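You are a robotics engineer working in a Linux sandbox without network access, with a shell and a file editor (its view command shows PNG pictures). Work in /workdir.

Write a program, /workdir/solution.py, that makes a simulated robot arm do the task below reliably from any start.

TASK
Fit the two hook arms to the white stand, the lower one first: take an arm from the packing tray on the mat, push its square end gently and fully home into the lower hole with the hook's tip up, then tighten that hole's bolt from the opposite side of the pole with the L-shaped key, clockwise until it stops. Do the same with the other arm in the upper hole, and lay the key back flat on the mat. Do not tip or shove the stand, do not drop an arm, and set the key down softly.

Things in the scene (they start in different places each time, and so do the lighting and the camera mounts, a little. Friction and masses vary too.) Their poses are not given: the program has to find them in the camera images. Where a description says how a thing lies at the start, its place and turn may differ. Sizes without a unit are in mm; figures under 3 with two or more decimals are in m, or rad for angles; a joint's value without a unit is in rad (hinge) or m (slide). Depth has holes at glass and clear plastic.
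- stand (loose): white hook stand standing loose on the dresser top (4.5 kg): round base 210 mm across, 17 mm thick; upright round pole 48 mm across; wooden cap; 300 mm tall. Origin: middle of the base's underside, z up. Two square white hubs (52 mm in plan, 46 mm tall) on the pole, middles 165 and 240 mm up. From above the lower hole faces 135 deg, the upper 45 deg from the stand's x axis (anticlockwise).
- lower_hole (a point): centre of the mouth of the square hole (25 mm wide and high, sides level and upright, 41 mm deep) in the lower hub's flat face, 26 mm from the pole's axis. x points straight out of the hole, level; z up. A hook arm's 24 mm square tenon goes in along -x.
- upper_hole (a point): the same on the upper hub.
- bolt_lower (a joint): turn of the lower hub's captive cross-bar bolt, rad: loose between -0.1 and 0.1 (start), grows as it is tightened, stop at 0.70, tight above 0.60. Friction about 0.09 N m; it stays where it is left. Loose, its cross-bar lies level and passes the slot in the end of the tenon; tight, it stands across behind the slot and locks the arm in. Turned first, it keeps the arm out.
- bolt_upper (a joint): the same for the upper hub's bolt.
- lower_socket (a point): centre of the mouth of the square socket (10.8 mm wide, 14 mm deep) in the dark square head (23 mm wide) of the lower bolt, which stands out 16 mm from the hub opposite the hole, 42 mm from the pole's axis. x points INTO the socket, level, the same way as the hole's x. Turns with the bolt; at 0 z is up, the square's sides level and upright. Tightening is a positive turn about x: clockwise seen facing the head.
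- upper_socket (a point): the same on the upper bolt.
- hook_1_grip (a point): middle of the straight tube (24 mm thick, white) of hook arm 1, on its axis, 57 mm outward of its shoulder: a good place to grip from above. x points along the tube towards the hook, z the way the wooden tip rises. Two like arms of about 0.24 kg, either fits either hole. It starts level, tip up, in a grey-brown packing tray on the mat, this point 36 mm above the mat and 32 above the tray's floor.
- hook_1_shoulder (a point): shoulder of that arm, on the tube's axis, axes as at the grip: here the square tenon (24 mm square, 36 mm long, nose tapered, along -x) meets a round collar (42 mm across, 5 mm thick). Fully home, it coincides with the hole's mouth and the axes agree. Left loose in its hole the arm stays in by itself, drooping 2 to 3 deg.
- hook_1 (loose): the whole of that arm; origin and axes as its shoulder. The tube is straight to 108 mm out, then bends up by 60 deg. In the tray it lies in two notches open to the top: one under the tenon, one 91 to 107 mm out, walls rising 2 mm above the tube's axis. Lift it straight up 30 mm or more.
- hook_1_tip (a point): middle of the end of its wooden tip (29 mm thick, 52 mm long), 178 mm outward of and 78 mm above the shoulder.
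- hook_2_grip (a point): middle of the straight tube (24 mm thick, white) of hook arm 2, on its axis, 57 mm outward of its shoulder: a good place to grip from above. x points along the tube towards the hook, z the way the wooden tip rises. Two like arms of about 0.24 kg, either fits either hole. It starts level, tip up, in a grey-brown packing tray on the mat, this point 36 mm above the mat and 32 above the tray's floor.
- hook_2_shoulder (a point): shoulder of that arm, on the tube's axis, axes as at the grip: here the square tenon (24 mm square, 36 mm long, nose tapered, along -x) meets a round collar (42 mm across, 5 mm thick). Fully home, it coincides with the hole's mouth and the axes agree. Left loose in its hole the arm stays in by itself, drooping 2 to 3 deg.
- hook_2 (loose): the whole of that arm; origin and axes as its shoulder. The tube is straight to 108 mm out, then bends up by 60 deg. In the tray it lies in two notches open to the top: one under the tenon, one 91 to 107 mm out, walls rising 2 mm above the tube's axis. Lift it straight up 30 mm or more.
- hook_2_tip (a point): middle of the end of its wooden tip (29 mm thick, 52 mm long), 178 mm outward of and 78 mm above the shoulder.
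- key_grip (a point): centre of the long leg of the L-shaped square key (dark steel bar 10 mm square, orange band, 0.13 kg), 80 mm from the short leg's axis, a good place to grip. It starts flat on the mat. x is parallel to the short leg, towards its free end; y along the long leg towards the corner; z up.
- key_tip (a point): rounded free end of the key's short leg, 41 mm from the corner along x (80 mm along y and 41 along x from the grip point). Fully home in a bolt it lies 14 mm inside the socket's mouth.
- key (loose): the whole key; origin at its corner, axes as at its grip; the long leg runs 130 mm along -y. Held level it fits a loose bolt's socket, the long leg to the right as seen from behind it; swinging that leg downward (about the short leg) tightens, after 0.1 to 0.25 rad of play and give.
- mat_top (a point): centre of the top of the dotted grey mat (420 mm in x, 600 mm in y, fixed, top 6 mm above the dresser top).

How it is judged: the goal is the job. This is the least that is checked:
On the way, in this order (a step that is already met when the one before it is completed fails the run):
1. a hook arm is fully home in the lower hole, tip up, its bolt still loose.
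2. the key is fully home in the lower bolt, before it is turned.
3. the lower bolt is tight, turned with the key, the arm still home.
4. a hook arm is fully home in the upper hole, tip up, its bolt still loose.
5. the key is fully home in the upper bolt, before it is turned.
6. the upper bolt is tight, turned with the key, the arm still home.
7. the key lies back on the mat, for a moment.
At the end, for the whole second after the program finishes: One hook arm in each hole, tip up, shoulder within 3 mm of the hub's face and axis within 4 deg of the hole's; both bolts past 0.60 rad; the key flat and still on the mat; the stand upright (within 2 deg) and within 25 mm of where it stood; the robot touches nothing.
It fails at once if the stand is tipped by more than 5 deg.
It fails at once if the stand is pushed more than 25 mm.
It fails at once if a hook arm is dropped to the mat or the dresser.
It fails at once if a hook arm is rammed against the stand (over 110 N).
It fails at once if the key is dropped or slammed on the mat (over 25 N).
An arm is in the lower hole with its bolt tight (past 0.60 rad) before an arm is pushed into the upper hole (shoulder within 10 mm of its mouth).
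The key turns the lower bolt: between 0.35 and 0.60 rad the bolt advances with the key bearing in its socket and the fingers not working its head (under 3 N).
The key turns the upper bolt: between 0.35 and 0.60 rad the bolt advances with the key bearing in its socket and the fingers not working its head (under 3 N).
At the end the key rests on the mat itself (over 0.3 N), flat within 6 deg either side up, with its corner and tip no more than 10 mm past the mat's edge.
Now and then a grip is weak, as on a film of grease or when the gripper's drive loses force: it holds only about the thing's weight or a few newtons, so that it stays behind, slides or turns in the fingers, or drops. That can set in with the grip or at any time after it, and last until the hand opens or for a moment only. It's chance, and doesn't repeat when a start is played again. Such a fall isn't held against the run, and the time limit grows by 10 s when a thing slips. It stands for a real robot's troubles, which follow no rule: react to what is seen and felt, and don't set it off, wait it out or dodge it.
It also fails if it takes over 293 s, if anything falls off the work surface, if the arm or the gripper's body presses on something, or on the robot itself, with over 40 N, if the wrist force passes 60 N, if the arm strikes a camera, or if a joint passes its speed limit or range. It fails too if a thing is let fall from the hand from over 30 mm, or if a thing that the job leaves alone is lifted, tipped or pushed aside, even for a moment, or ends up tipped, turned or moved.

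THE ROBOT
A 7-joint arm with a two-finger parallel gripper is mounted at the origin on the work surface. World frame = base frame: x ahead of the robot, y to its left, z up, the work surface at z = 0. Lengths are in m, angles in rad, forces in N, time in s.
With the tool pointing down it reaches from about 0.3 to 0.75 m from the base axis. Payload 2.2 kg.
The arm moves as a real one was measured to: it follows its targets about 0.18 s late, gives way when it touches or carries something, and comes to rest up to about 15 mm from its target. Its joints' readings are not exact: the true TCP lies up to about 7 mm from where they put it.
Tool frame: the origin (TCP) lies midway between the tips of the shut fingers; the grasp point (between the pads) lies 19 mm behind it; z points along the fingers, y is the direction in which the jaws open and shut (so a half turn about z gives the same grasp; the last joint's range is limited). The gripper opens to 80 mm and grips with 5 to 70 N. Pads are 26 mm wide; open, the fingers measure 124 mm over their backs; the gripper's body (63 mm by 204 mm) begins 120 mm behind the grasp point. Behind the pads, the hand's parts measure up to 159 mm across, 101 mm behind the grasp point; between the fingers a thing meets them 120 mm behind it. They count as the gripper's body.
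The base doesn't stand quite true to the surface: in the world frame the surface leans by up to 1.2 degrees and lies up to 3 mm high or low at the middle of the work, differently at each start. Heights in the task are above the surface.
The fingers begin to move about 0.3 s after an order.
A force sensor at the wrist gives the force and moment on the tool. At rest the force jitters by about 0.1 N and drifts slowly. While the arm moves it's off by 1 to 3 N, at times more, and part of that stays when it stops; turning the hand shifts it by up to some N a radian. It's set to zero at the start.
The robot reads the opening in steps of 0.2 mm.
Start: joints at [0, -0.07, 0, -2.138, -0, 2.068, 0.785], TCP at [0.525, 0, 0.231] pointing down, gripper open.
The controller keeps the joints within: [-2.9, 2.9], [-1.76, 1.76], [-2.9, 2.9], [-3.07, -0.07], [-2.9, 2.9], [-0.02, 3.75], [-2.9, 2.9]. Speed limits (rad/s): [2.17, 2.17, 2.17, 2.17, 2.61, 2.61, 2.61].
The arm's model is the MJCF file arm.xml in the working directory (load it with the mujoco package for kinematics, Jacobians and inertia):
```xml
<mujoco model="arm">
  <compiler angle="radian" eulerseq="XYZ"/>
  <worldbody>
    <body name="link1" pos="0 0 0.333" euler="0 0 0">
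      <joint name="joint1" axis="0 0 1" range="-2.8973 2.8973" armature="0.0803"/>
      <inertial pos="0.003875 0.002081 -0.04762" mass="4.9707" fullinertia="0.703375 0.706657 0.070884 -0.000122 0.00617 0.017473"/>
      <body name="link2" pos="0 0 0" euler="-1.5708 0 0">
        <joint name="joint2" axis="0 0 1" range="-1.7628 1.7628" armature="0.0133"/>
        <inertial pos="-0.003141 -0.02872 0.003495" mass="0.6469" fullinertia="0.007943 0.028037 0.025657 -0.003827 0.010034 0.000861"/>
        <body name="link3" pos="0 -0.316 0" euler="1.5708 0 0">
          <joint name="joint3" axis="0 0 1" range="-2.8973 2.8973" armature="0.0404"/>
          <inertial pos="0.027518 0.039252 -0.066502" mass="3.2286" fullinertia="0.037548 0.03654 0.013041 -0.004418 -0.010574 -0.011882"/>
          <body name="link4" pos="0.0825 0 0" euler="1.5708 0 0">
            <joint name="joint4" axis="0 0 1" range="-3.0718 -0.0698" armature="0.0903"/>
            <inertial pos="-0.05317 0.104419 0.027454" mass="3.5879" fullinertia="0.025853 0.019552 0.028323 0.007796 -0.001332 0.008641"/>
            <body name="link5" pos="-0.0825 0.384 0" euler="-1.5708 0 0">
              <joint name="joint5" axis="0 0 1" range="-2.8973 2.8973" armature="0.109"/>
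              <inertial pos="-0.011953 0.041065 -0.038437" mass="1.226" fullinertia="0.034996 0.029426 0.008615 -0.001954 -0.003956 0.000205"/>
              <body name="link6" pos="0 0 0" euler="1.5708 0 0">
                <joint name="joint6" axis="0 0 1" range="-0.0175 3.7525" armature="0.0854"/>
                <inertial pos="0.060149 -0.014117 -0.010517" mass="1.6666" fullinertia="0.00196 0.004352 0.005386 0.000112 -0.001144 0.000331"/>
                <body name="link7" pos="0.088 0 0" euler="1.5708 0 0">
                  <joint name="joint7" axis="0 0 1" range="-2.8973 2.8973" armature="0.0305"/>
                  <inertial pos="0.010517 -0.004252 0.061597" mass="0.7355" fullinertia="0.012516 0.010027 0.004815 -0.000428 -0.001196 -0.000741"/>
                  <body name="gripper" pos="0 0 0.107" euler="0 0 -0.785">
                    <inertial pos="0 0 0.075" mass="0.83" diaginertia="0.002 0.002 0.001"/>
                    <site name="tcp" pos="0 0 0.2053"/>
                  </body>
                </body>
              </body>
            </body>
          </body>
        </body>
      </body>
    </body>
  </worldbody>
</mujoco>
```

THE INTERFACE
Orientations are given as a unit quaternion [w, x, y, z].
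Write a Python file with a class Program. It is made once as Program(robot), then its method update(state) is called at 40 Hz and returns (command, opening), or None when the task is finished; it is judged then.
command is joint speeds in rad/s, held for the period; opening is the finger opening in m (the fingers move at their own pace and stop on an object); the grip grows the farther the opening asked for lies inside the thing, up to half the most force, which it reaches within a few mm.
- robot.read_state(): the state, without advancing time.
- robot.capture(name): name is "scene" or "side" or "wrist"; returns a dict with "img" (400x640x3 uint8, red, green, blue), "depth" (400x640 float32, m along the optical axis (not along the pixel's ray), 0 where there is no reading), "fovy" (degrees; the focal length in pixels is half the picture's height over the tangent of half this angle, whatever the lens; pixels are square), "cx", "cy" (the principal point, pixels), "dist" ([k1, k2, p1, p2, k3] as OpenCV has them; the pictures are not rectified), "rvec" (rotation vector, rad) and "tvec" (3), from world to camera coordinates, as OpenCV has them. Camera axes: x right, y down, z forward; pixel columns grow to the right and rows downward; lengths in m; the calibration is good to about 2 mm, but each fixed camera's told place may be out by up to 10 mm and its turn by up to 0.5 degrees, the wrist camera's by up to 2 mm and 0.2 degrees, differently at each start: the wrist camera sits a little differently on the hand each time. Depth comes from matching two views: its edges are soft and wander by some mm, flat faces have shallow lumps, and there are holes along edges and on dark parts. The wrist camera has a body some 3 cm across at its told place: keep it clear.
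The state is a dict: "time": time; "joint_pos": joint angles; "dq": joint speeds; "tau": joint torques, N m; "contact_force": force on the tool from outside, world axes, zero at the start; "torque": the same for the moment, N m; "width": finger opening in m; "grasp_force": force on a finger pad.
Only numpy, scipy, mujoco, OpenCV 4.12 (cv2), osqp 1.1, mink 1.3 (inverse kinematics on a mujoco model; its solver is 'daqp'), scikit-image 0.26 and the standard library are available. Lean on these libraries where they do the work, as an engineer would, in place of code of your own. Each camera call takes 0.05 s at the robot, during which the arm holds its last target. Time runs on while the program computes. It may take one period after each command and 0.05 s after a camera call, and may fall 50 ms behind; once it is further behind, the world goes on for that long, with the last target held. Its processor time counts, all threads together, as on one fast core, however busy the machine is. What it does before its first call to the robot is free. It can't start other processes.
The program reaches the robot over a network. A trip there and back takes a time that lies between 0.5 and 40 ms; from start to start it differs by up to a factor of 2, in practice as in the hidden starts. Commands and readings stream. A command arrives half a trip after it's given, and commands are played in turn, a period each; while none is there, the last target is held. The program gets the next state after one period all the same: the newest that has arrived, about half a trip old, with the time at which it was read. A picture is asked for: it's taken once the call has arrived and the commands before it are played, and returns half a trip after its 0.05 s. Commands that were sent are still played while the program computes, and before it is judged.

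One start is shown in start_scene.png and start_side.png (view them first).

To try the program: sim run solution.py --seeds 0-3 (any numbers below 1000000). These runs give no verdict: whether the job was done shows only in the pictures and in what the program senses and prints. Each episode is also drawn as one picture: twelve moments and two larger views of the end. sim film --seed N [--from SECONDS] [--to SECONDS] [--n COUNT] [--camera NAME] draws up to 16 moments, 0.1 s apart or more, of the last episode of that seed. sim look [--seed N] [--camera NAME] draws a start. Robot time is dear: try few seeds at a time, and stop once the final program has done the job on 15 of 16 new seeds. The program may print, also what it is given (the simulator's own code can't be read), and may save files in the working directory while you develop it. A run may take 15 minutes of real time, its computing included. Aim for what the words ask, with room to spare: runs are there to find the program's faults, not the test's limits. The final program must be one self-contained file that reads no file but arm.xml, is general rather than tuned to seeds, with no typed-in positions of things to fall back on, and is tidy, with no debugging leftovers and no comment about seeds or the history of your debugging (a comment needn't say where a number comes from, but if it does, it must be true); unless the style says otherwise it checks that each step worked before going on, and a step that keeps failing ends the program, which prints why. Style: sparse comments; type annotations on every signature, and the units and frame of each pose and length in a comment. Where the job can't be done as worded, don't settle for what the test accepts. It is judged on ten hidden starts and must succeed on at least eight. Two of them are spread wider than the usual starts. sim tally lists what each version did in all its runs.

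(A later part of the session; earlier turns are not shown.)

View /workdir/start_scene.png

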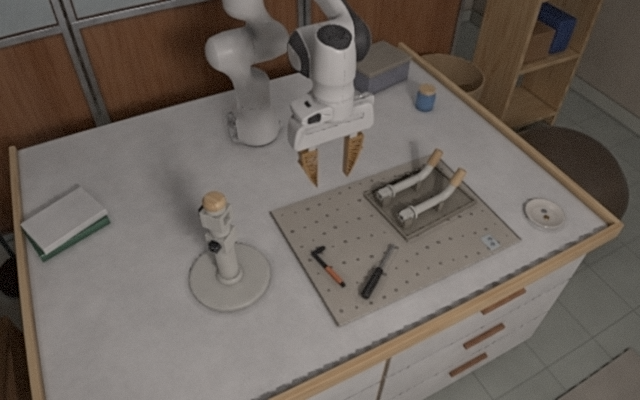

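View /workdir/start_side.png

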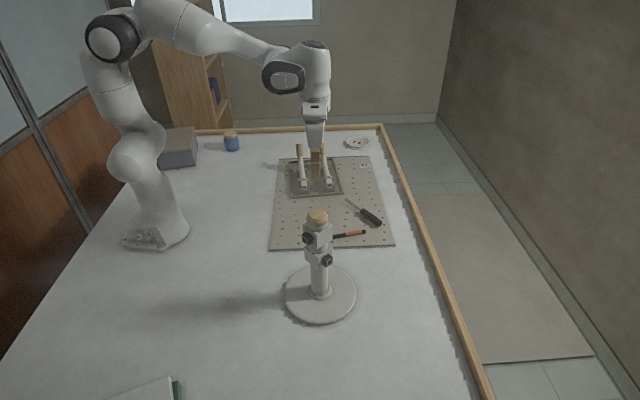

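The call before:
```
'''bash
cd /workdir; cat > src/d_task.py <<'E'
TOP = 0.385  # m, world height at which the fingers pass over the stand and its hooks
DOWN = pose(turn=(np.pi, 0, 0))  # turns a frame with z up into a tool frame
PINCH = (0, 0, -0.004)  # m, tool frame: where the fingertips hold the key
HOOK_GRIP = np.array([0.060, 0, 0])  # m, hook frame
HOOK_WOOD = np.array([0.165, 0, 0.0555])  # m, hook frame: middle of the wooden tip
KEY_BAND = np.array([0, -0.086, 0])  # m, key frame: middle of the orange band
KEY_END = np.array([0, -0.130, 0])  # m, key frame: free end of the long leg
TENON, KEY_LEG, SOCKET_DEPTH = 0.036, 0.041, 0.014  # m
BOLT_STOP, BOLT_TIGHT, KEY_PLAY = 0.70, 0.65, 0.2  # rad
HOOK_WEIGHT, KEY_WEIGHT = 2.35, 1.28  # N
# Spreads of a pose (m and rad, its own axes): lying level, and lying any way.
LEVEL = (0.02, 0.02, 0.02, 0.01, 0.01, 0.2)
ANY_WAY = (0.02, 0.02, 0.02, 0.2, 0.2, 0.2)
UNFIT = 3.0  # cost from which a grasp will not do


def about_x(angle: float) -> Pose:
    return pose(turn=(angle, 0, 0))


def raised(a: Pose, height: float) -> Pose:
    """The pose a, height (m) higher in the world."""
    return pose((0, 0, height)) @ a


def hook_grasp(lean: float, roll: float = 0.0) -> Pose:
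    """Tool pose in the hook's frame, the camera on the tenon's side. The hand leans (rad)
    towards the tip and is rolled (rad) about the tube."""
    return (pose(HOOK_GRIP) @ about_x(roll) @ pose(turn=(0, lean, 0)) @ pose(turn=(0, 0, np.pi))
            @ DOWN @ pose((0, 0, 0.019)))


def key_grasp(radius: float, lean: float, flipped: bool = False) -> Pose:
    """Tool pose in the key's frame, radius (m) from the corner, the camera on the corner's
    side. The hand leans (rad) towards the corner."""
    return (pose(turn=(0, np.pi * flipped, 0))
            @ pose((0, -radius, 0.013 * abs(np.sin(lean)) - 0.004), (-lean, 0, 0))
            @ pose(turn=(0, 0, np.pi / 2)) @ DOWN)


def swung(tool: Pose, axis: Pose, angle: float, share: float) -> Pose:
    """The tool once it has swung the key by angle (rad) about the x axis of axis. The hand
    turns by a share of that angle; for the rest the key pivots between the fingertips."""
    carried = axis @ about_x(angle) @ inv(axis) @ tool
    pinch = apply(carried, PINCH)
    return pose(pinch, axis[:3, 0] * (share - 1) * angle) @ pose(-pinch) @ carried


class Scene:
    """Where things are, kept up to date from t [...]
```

```text
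/dev/vda        252G  2.2G   80G   3% /
seed 4: ran (113.18 s, 6.43 s of it while the program computed)
  peaks (forces smoothed over 0.04 s; joint_speed as a share of its limit): {'wrist_N': 8.16, 'joint_speed': 0.62}
  printed:
   0.0 [1]    . route top 0.37 room 188 q [ 0.25 -0.35 -0.   -2.08 -0.    1.73  0.78]
   2.1 [2]    . find [array([466.4, 231.3,  46.3,  -0.4,   0.4,  86.9]), array([565.8, 225.2,  46.3,  -1.7,  -0.4,  86.4])]
   2.1 [3]    . find [array([537.5,  51.7,  15.3,  -1.1,   0.6,  91.6])]
   2.1 [4] finding the parts: ok
   2.1 [4]    . route top 0.37 room 77 q [-0.58  0.09  0.   -1.6  -0.    1.69  0.21]
   5.3 [5]    . STAND [ 581.9 -290.9    3.8   -0.9    0.1  -14.9]
   5.3 [5] finding the stand: ok
   5.3 [5]    . place 72 [537.5  51.7  15.3  -1.1   0.6  91.6]
   5.3 [5]    . GRASP key z [ 0. -0. -1.] r -0.072 pick 0.00 cost 6.32
   5.3 [5]    . GRASP hook z [-0.3   0.   -0.96] cost 0.00
   5.3 [5]    . route top 0.37 room 19 q [-0.16  0.61  0.96 -1.88 -0.74  1.89 -2.74]
  14.9 [7]    . held [-0.6 -0.2 -0.3 -1.2 -0.3  0. ] [0.4 0. ] w 21.1 g 35
  14.9 [9]    . route top 0.15 room 29 q [-0.22 -0.06 -0.   -2.43 -0.44  2.52  1.94]
  19.4 [10]    . held [-0.3  0.   0.1  2.1  0.   0.1] [0.39 0.  ] w 21.1 g 35
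  22.1 [13]    . held [-0.1  0.  -0.   0.2 -0.  -0. ] [0.39 0.  ] w 21.1 g 35
  25.9 [13]    . press True 45.0 F -7.5 of 7.8
  26.8 [14]    . collar -0.4 kin -0.4
  28.8 [14] fitting the lower arm: ok
  28.8 [15]    . collar 0.6 kin 19.5
  28.8 [15]    . SEAT [ 1.2 -0.5 -0.1 -0.3  3.1  0.2]
  28.8 [15] checking that the lower arm is home: ok
  28.8 [15]    . GRASP key z [ 0. -0. -1.] r -0.072 pick 0.00 cost 7.50
  28.8 [15]    . route top 0.22 room 14 q [ 0.09  0.41  0.   -1.99 -0.03  2.4  -2.27]
  37.4 [16]    . press True 3.3 F -2.6 of 2.9
  40.3 [17]    . held [ 0.6  1.  -0.4  0.  -0.  -0.6] [0.52 0.01] w 7.5 g 35
  40.3 [17]    . route top 0.15 room 95 q [ 0.09  0.41  0.   -1.98 -0.03  2.4  -2.28]
  42.1 [18]    . held [ 0.1 -0.  -0.  -0.1  0.1 -0.1] [0.5  0.02] w 7.5 g 35
  45.9 [18]    . press True 8.8 F -3.5 of 3.7
  48.4 [19]    . LAID [-0.7 -1.1 -2.5 -0.2 -1.5  0.1]
  48.4 [19] tightening the lower bolt: the key needs a better grip
  48.4 [19]    . GRASP key z [ 0. -0. -1.] r -0.072 pick 0.00 cost 7.50
  48.4 [19]    . route top 0.15 room 97 q [ 0.08  0.41 -0.   -1.99  0.01  2.41 -2.31]
  53.3 [20]    . press True 2.8 F -2.4 of 2.6
  56.5 [21]    . held [ 0.5  0.8 -0.3 -0.   0.1 -0.4] [0.5  0.02] w 7.5 g 35
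  56.5 [21]    . route top 0.15 room 95 q [ 0.09  0.41  0.   -1.98 -0.03  2.4  -2.28]
  58.2 [22]    . held [ 0.1 -0.   0.  -0.1 -0.4 -0. ] [0.51 0.02] w 7.5 g 35
  62.0 [22]    . press True 8.7 F -3.1 of 3.2
  64.5 [23]    . LAID [-0.6 -2.  -2.5 -0.1 -1.4  0.1]
  64.5 [23] tightening the lower bolt: the key needs a better grip
  64.5 [23]    . GRASP key z [ 0. -0. -1.] r -0.072 pick 0.00 cost 7.50
  64.5 [23]    . route top 0.15 room 97 q [ 0.09  0.42 -0.   -1.98  0.01  2.41 -2.31]
  69.1 [24]    . press True 1.8 F -2.3 of 2.5
  72.0 [25] tightening the lower bolt: it cannot be made out between the fingers
  72.0 [26]    . held [ 0.5 -3.9 -0.   0.1  1.  -0.6] [0.49 0.02] w 7.5 g 35
  72.0 [26]    . route top 0.15 room 92 q [ 0.09  0.39  0.   -2.01 -0.    2.41 -2.3 ]
  74.0 [27]    . held [ 0.1  0.  -0.1 -0.2  0.1 -0.1] [0.49 0.02] w 7.5 g 35
  77.7 [27]    . press True 8.7 F -3.3 of 3.4
  80.3 [28]    . LAID [-0.9 -2.  -2.5 -0.1 -1.8  0.3]
  80.3 [28] tightening the lower bolt: the key needs a better grip
  80.3 [28]    . GRASP key z [ 0. -0. -1.] r -0.072 pick 0.00 cost 7.50
  80.3 [28]    . route top 0.15 room 97 q [ 0.08  0.42  0.   -1.98  0.02  2.41 -2.32]
  84.9 [29]    . press True 2.1 F -2.3 of 2.5
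  87.8 [30]    . held [ 0.3 -0.1 -0.2 -0.   0.6 -0.3] [0.5  0.01] w 7.5 g 35
  87.8 [30]    . route top 0.15 room 96 q [ 0.09  0.41  0.   -1.99 -0.01  2.4  -2.29]
  89.6 [31]    . held [ 0.2  0.   0.   0.1 -0.2 -0.1] [0.51 0.02] w 7.5 g 35
  93.1 [31]    . press True 8.6 F -3.3 of 3.4
  95.7 [32]    . LAID [-1.1 -1.7 -2.6 -0.2 -1.5  1.2]
  95.7 [32] tightening the lower bolt: the key needs a better grip
  95.7 [32]    . GRASP key z [ 0. -0. -1.] r -0.072 pick 0.00 cost 7.50
  95.7 [32]    . route top 0.15 room 96 q [ 0.09  0.42 -0.   -1.99  0.01  2.41 -2.33]
 100.6 [33]    . press True 2.4 F -2.3 of 2.5
 103.6 [34]    . held [ 0.5  0.6 -0.4 -0.2  0.1 -0.4] [0.51 0.01] w 7.5 g 35
 103.6 [34]    . route top 0.15 room 95 q [ 0.09  0.41  0.   -1.98 -0.02  2.39 -2.28]
 105.4 [35]    . held [ 0.1  0.  -0.  -0.1 -0.1 -0.2] [0.51 0.02] w 7.5 g 35
 109.1 [35]    . press True 8.6 F -3.2 of 3.3
 111.7 [36] tightening the lower bolt: the key is not where it was expected
 111.7 [36] giving up: tightening the lower bolt keeps failing: the key is not where it was expected
seed 5: ran (128.24 s, 8.47 s of it while the program computed)
  peaks (forces smoothed over 0.04 s; joint_speed as a share of its limit): {'wrist_N': 7.93, 'joint_speed': 0.62}
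  printed:
   0.0 [1]    . route top 0.37 room 170 q [ 0.25 -0.35 -0.   -2.08 -0.    1.73  0.78]
   2.0 [2]    . find [array([506.2, 136.8,  45.4,  -0.5,  -1.3,  78.8]), array([603.9, 117.2,  46.4,  -2.4,  -2.8,  78.2])]
   2.0 [3]    . find [array([507.8,   1.8,  11.6,  -0.2,  -1.3,  81.5])]
   2.0 [4] finding the parts: ok
   2.0 [4]    . route top 0.37 room 79 q [-0.53  0.1   0.   -1.59 -0.    1.69  0.26]
   5.5 [5]    . STAND [ 606.2 -263.2   -4.4    0.5   -0.4   -8.9]
   5.5 [5] finding the stand: ok
   5.5 [5]    . place 36 [407.8  41.8  11.   -0.2  -1.3  81.5]
   5.5 [5]    . GRASP key z [ 0. -0. -1.] r -0.072 pick 0.09 cost 7.18
   5.5 [5]    . GRASP hook z [-0.1  0.  -1. ] cost 0.00
   5.5 [5]    . route top 0.37 room 24 q [ 1.31  0.39 -0.93 -2.14  0.32  2.32  2.74]
  17.4 [7]    . held [ 0.1 -1.  -0.4  0.6 -0.3  0.4] [0.37 0.  ] w 21.1 g 35
  17.4 [9]    . route top 0.15 room 31 q [-0.25  0.01 -0.   -2.32 -0.07  2.42  1.53]
  21.1 [10]    . held [-0.1  0.3  0.1 -1.2  0.  -0.1] [0.38 0.01] w 21.1 g 35
  22.7 [13]    . held [ 0.2  0.2 -0.   0.  -0.1 -0.2] [0.38 0.01] w 21.1 g 35
  26.5 [13]    . press True 44.3 F -7.6 of 7.9
  27.4 [14]    . collar None kin -0.1
  29.4 [14] fitting the lower arm: ok
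  30.2 [15]    . collar 0.5 kin 43.9
  30.2 [15]    . SEAT [ 1.7 -0.8 -0.2  0.1  2.9 -0.2]
  30.2 [15] checking that the lower arm is home: ok
  30.2 [15]    . GRASP key z [ 0. -0. -1.] r -0.072 pick 0.02 cost 6.81
  30.2 [15]    . route top 0.31 room 18 q [-0.02  0.33 -0.   -2.13  0.02  2.48 -2.24]
  38.7 [16]    . press True 3.0 F -2.4 of 2.6
  41.5 [17]    . held [ 0.7  0.2 -0.1 -0.  -0.1 -0.1] [0.47 0.03] w 7.5 g 35
  41.5 [17]    . route top 0.15 room 14 q [ 0.06  0.09 -0.   -2.49  0.02  2.6  -2.16]
  43.7 [18]    . held [-0.1 -0.   0.   0.1  0.2  0.1] [0.49 0.03] w 7.5 g 35
  47.0 [18]    . press True 7.8 F -3.8 of 3.9
  49.6 [19]    . LAID [-0.2 -1.  -0.6  0.1 -1.1 -0.2]
  49.6 [19] tightening the lower bolt: the key needs a better grip
  49.6 [19]    . GRASP key z [ 0. -0. -1.] r -0.072 pick 1.48 cost 6.81
  49.6 [19]    . route top 0.15 room 10 q [ 0.05  0.1   0.   -2.49  0.06  2.6  -2.2 ]
  54.1 [20]    . press True 3.3 F -2.4 of 2.7
  57.0 [21]    . held [ 0.1  0.  -5.8 -3.8  0.6  0.3] [0.52 0.01] w 5.4 g 35
  57.0 [21]    . route top 0.15 room 7 q [ 0.05  0.12  0.   -2.42  0.06  2.5  -2.2 ]
  58.9 [22]    . held [-0.1 -0.2  0.1  0.1 -0.   0.4] [0.49 0.01] w 5.4 g 35
  62.2 [22]    . press True 7.8 F -3.3 of 3.4
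  64.7 [23]    . LAID [ 0.2 -0.4 -0.8  0.  -1.  -0.9]
  64.7 [23] tightening the lower bolt: the key needs a better grip
  64.7 [23]    . GRASP key z [ 0. -0. -1.] r -0.072 pick 1.62 cost 6.81
  64.7 [23]    . route top 0.15 room 9 q [ 0.05  0.1   0.   -2.49  0.05  2.6  -2.18]
  69.5 [24]    . press True 3.7 F -2.1 of 2.3
  72.6 [25]    . held [ 0.3  0.2 -0.9 -0.5  0.7  0.3] [0.5  0.01] w 5.9 g 35
  72.6 [25]    . route top 0.15 room 7 q [ 0.05  0.09  0.   -2.48  0.05  2.59 -2.19]
  74.4 [26]    . held [ 0.1  0.  -0.  -0.1  0.1 -0. ] [0.51 0.01] w 5.9 g 35
  77.7 [26]    . press True 7.5 F -3.3 of 3.4
  80.2 [27]    . LAID [-0.1 -1.2 -0.6  0.  -1.2 -0.3]
  80.2 [27] tightening the lower bolt: the key needs a better grip
  80.2 [27]    . GRASP key z [ 0. -0. -1.] r -0.072 pick 1.57 cost 6.81
  80.2 [27]    . route top 0.15 room 9 q [ 0.05  0.1   0.   -2.49  0.06  2.6  -2.2 ]
  84.9 [28]    . press True 3.5 F -2.1 of 2.3
  88.0 [29]    . held [ 0.2  0.2 -0.9 -0.4  0.9  0.2] [0.48 0.01] w 5.9 g 35
  88.0 [29]    . route top 0.15 room 7 q [ 0.05  0.09  0.   -2.48  0.05  2.59 -2.19]
  89.8 [30]    . held [-0.1 -0.1 -0.  -0.1  0.2  0.2] [0.49 0.01] w 5.9 g 35
  93.2 [30]    . press True 7.6 F -3.6 of 3.7
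  95.7 [31]    . LAID [-0.  -1.1 -0.7 -0.  -1.3 -0.5]
  95.7 [31] tightening the lower bolt: the key needs a better grip
  95.7 [31]    . GRASP key z [ 0. -0. -1.] r -0.072 pick 1.71 cost 6.81
  95.7 [31]    . route top 0.15 room 8 q [ 0.05  0.1   0.   -2.49  0.06  2.61 -2.2 ]
 100.3 [32]    . press True 3.5 F -2.1 of 2.2
 103.5 [33]    . held [ 0.2  0.2 -0.8 -0.2  1.5  0.3] [0.5  0.01] w 5.6 g 35
 103.5 [33]    . route top 0.15 room 6 q [ 0.05  0.09  0.   -2.49  0.07  2.6  -2.21]
 105.3 [34]    . held [-0.  -0.  -0.  -0.1  0.2  0.1] [0.5 0. ] w 5.6 g 35
 108.7 [34]    . press True 7.8 F -3.3 of 3.5
 111.2 [35]    . LAID [-0.  -1.2 -0.7  0.1 -1.5 -0.3]
 111.2 [35] tightening the lower bolt: the key needs a better grip
 111.2 [35]    . GRASP key z [ 0. -0. -1.] r -0.072 pick 1.83 cost 6.81
 111.2 [35]    . route top 0.15 room 6 q [ 0.05  0.1   0.   -2.49  0.07  2.61 -2.21]
 116.0 [36]    . press True 3.9 F -2.7 of 2.8
 119.2 [37]    . held [ 0.5  0.3 -0.9 -0.6  1.  -0.2] [0.49 0.01] w 5.9 g 35
 119.2 [37]    . route top 0.15 room 7 q [ 0.05  0.1   0.   -2.48  0.06  2.59 -2.2 ]
 121.0 [38]    . held [-0.1 -0.1  0.   0.1 -0.   0.3] [0.49 0.01] w 5.9 g 35
 124.2 [38]    . press True 7.7 F -3.1 of 3.3
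 126.7 [39]    . LAID [-0.4 -0.8 -0.6  0.  -1.4 -0.1]
 126.7 [39] tightening the lower bolt: the key needs a better grip
 126.7 [39] giving up: tightening the lower bolt keeps failing: the key needs a better grip
seed 4 drawn, picture: /workdir/pics/film_18_4.png
seed 5 drawn, picture: /workdir/pics/film_18_5.png
2 run

real	2m37.093s
user	0m0.066s
sys	0m0.008s
```

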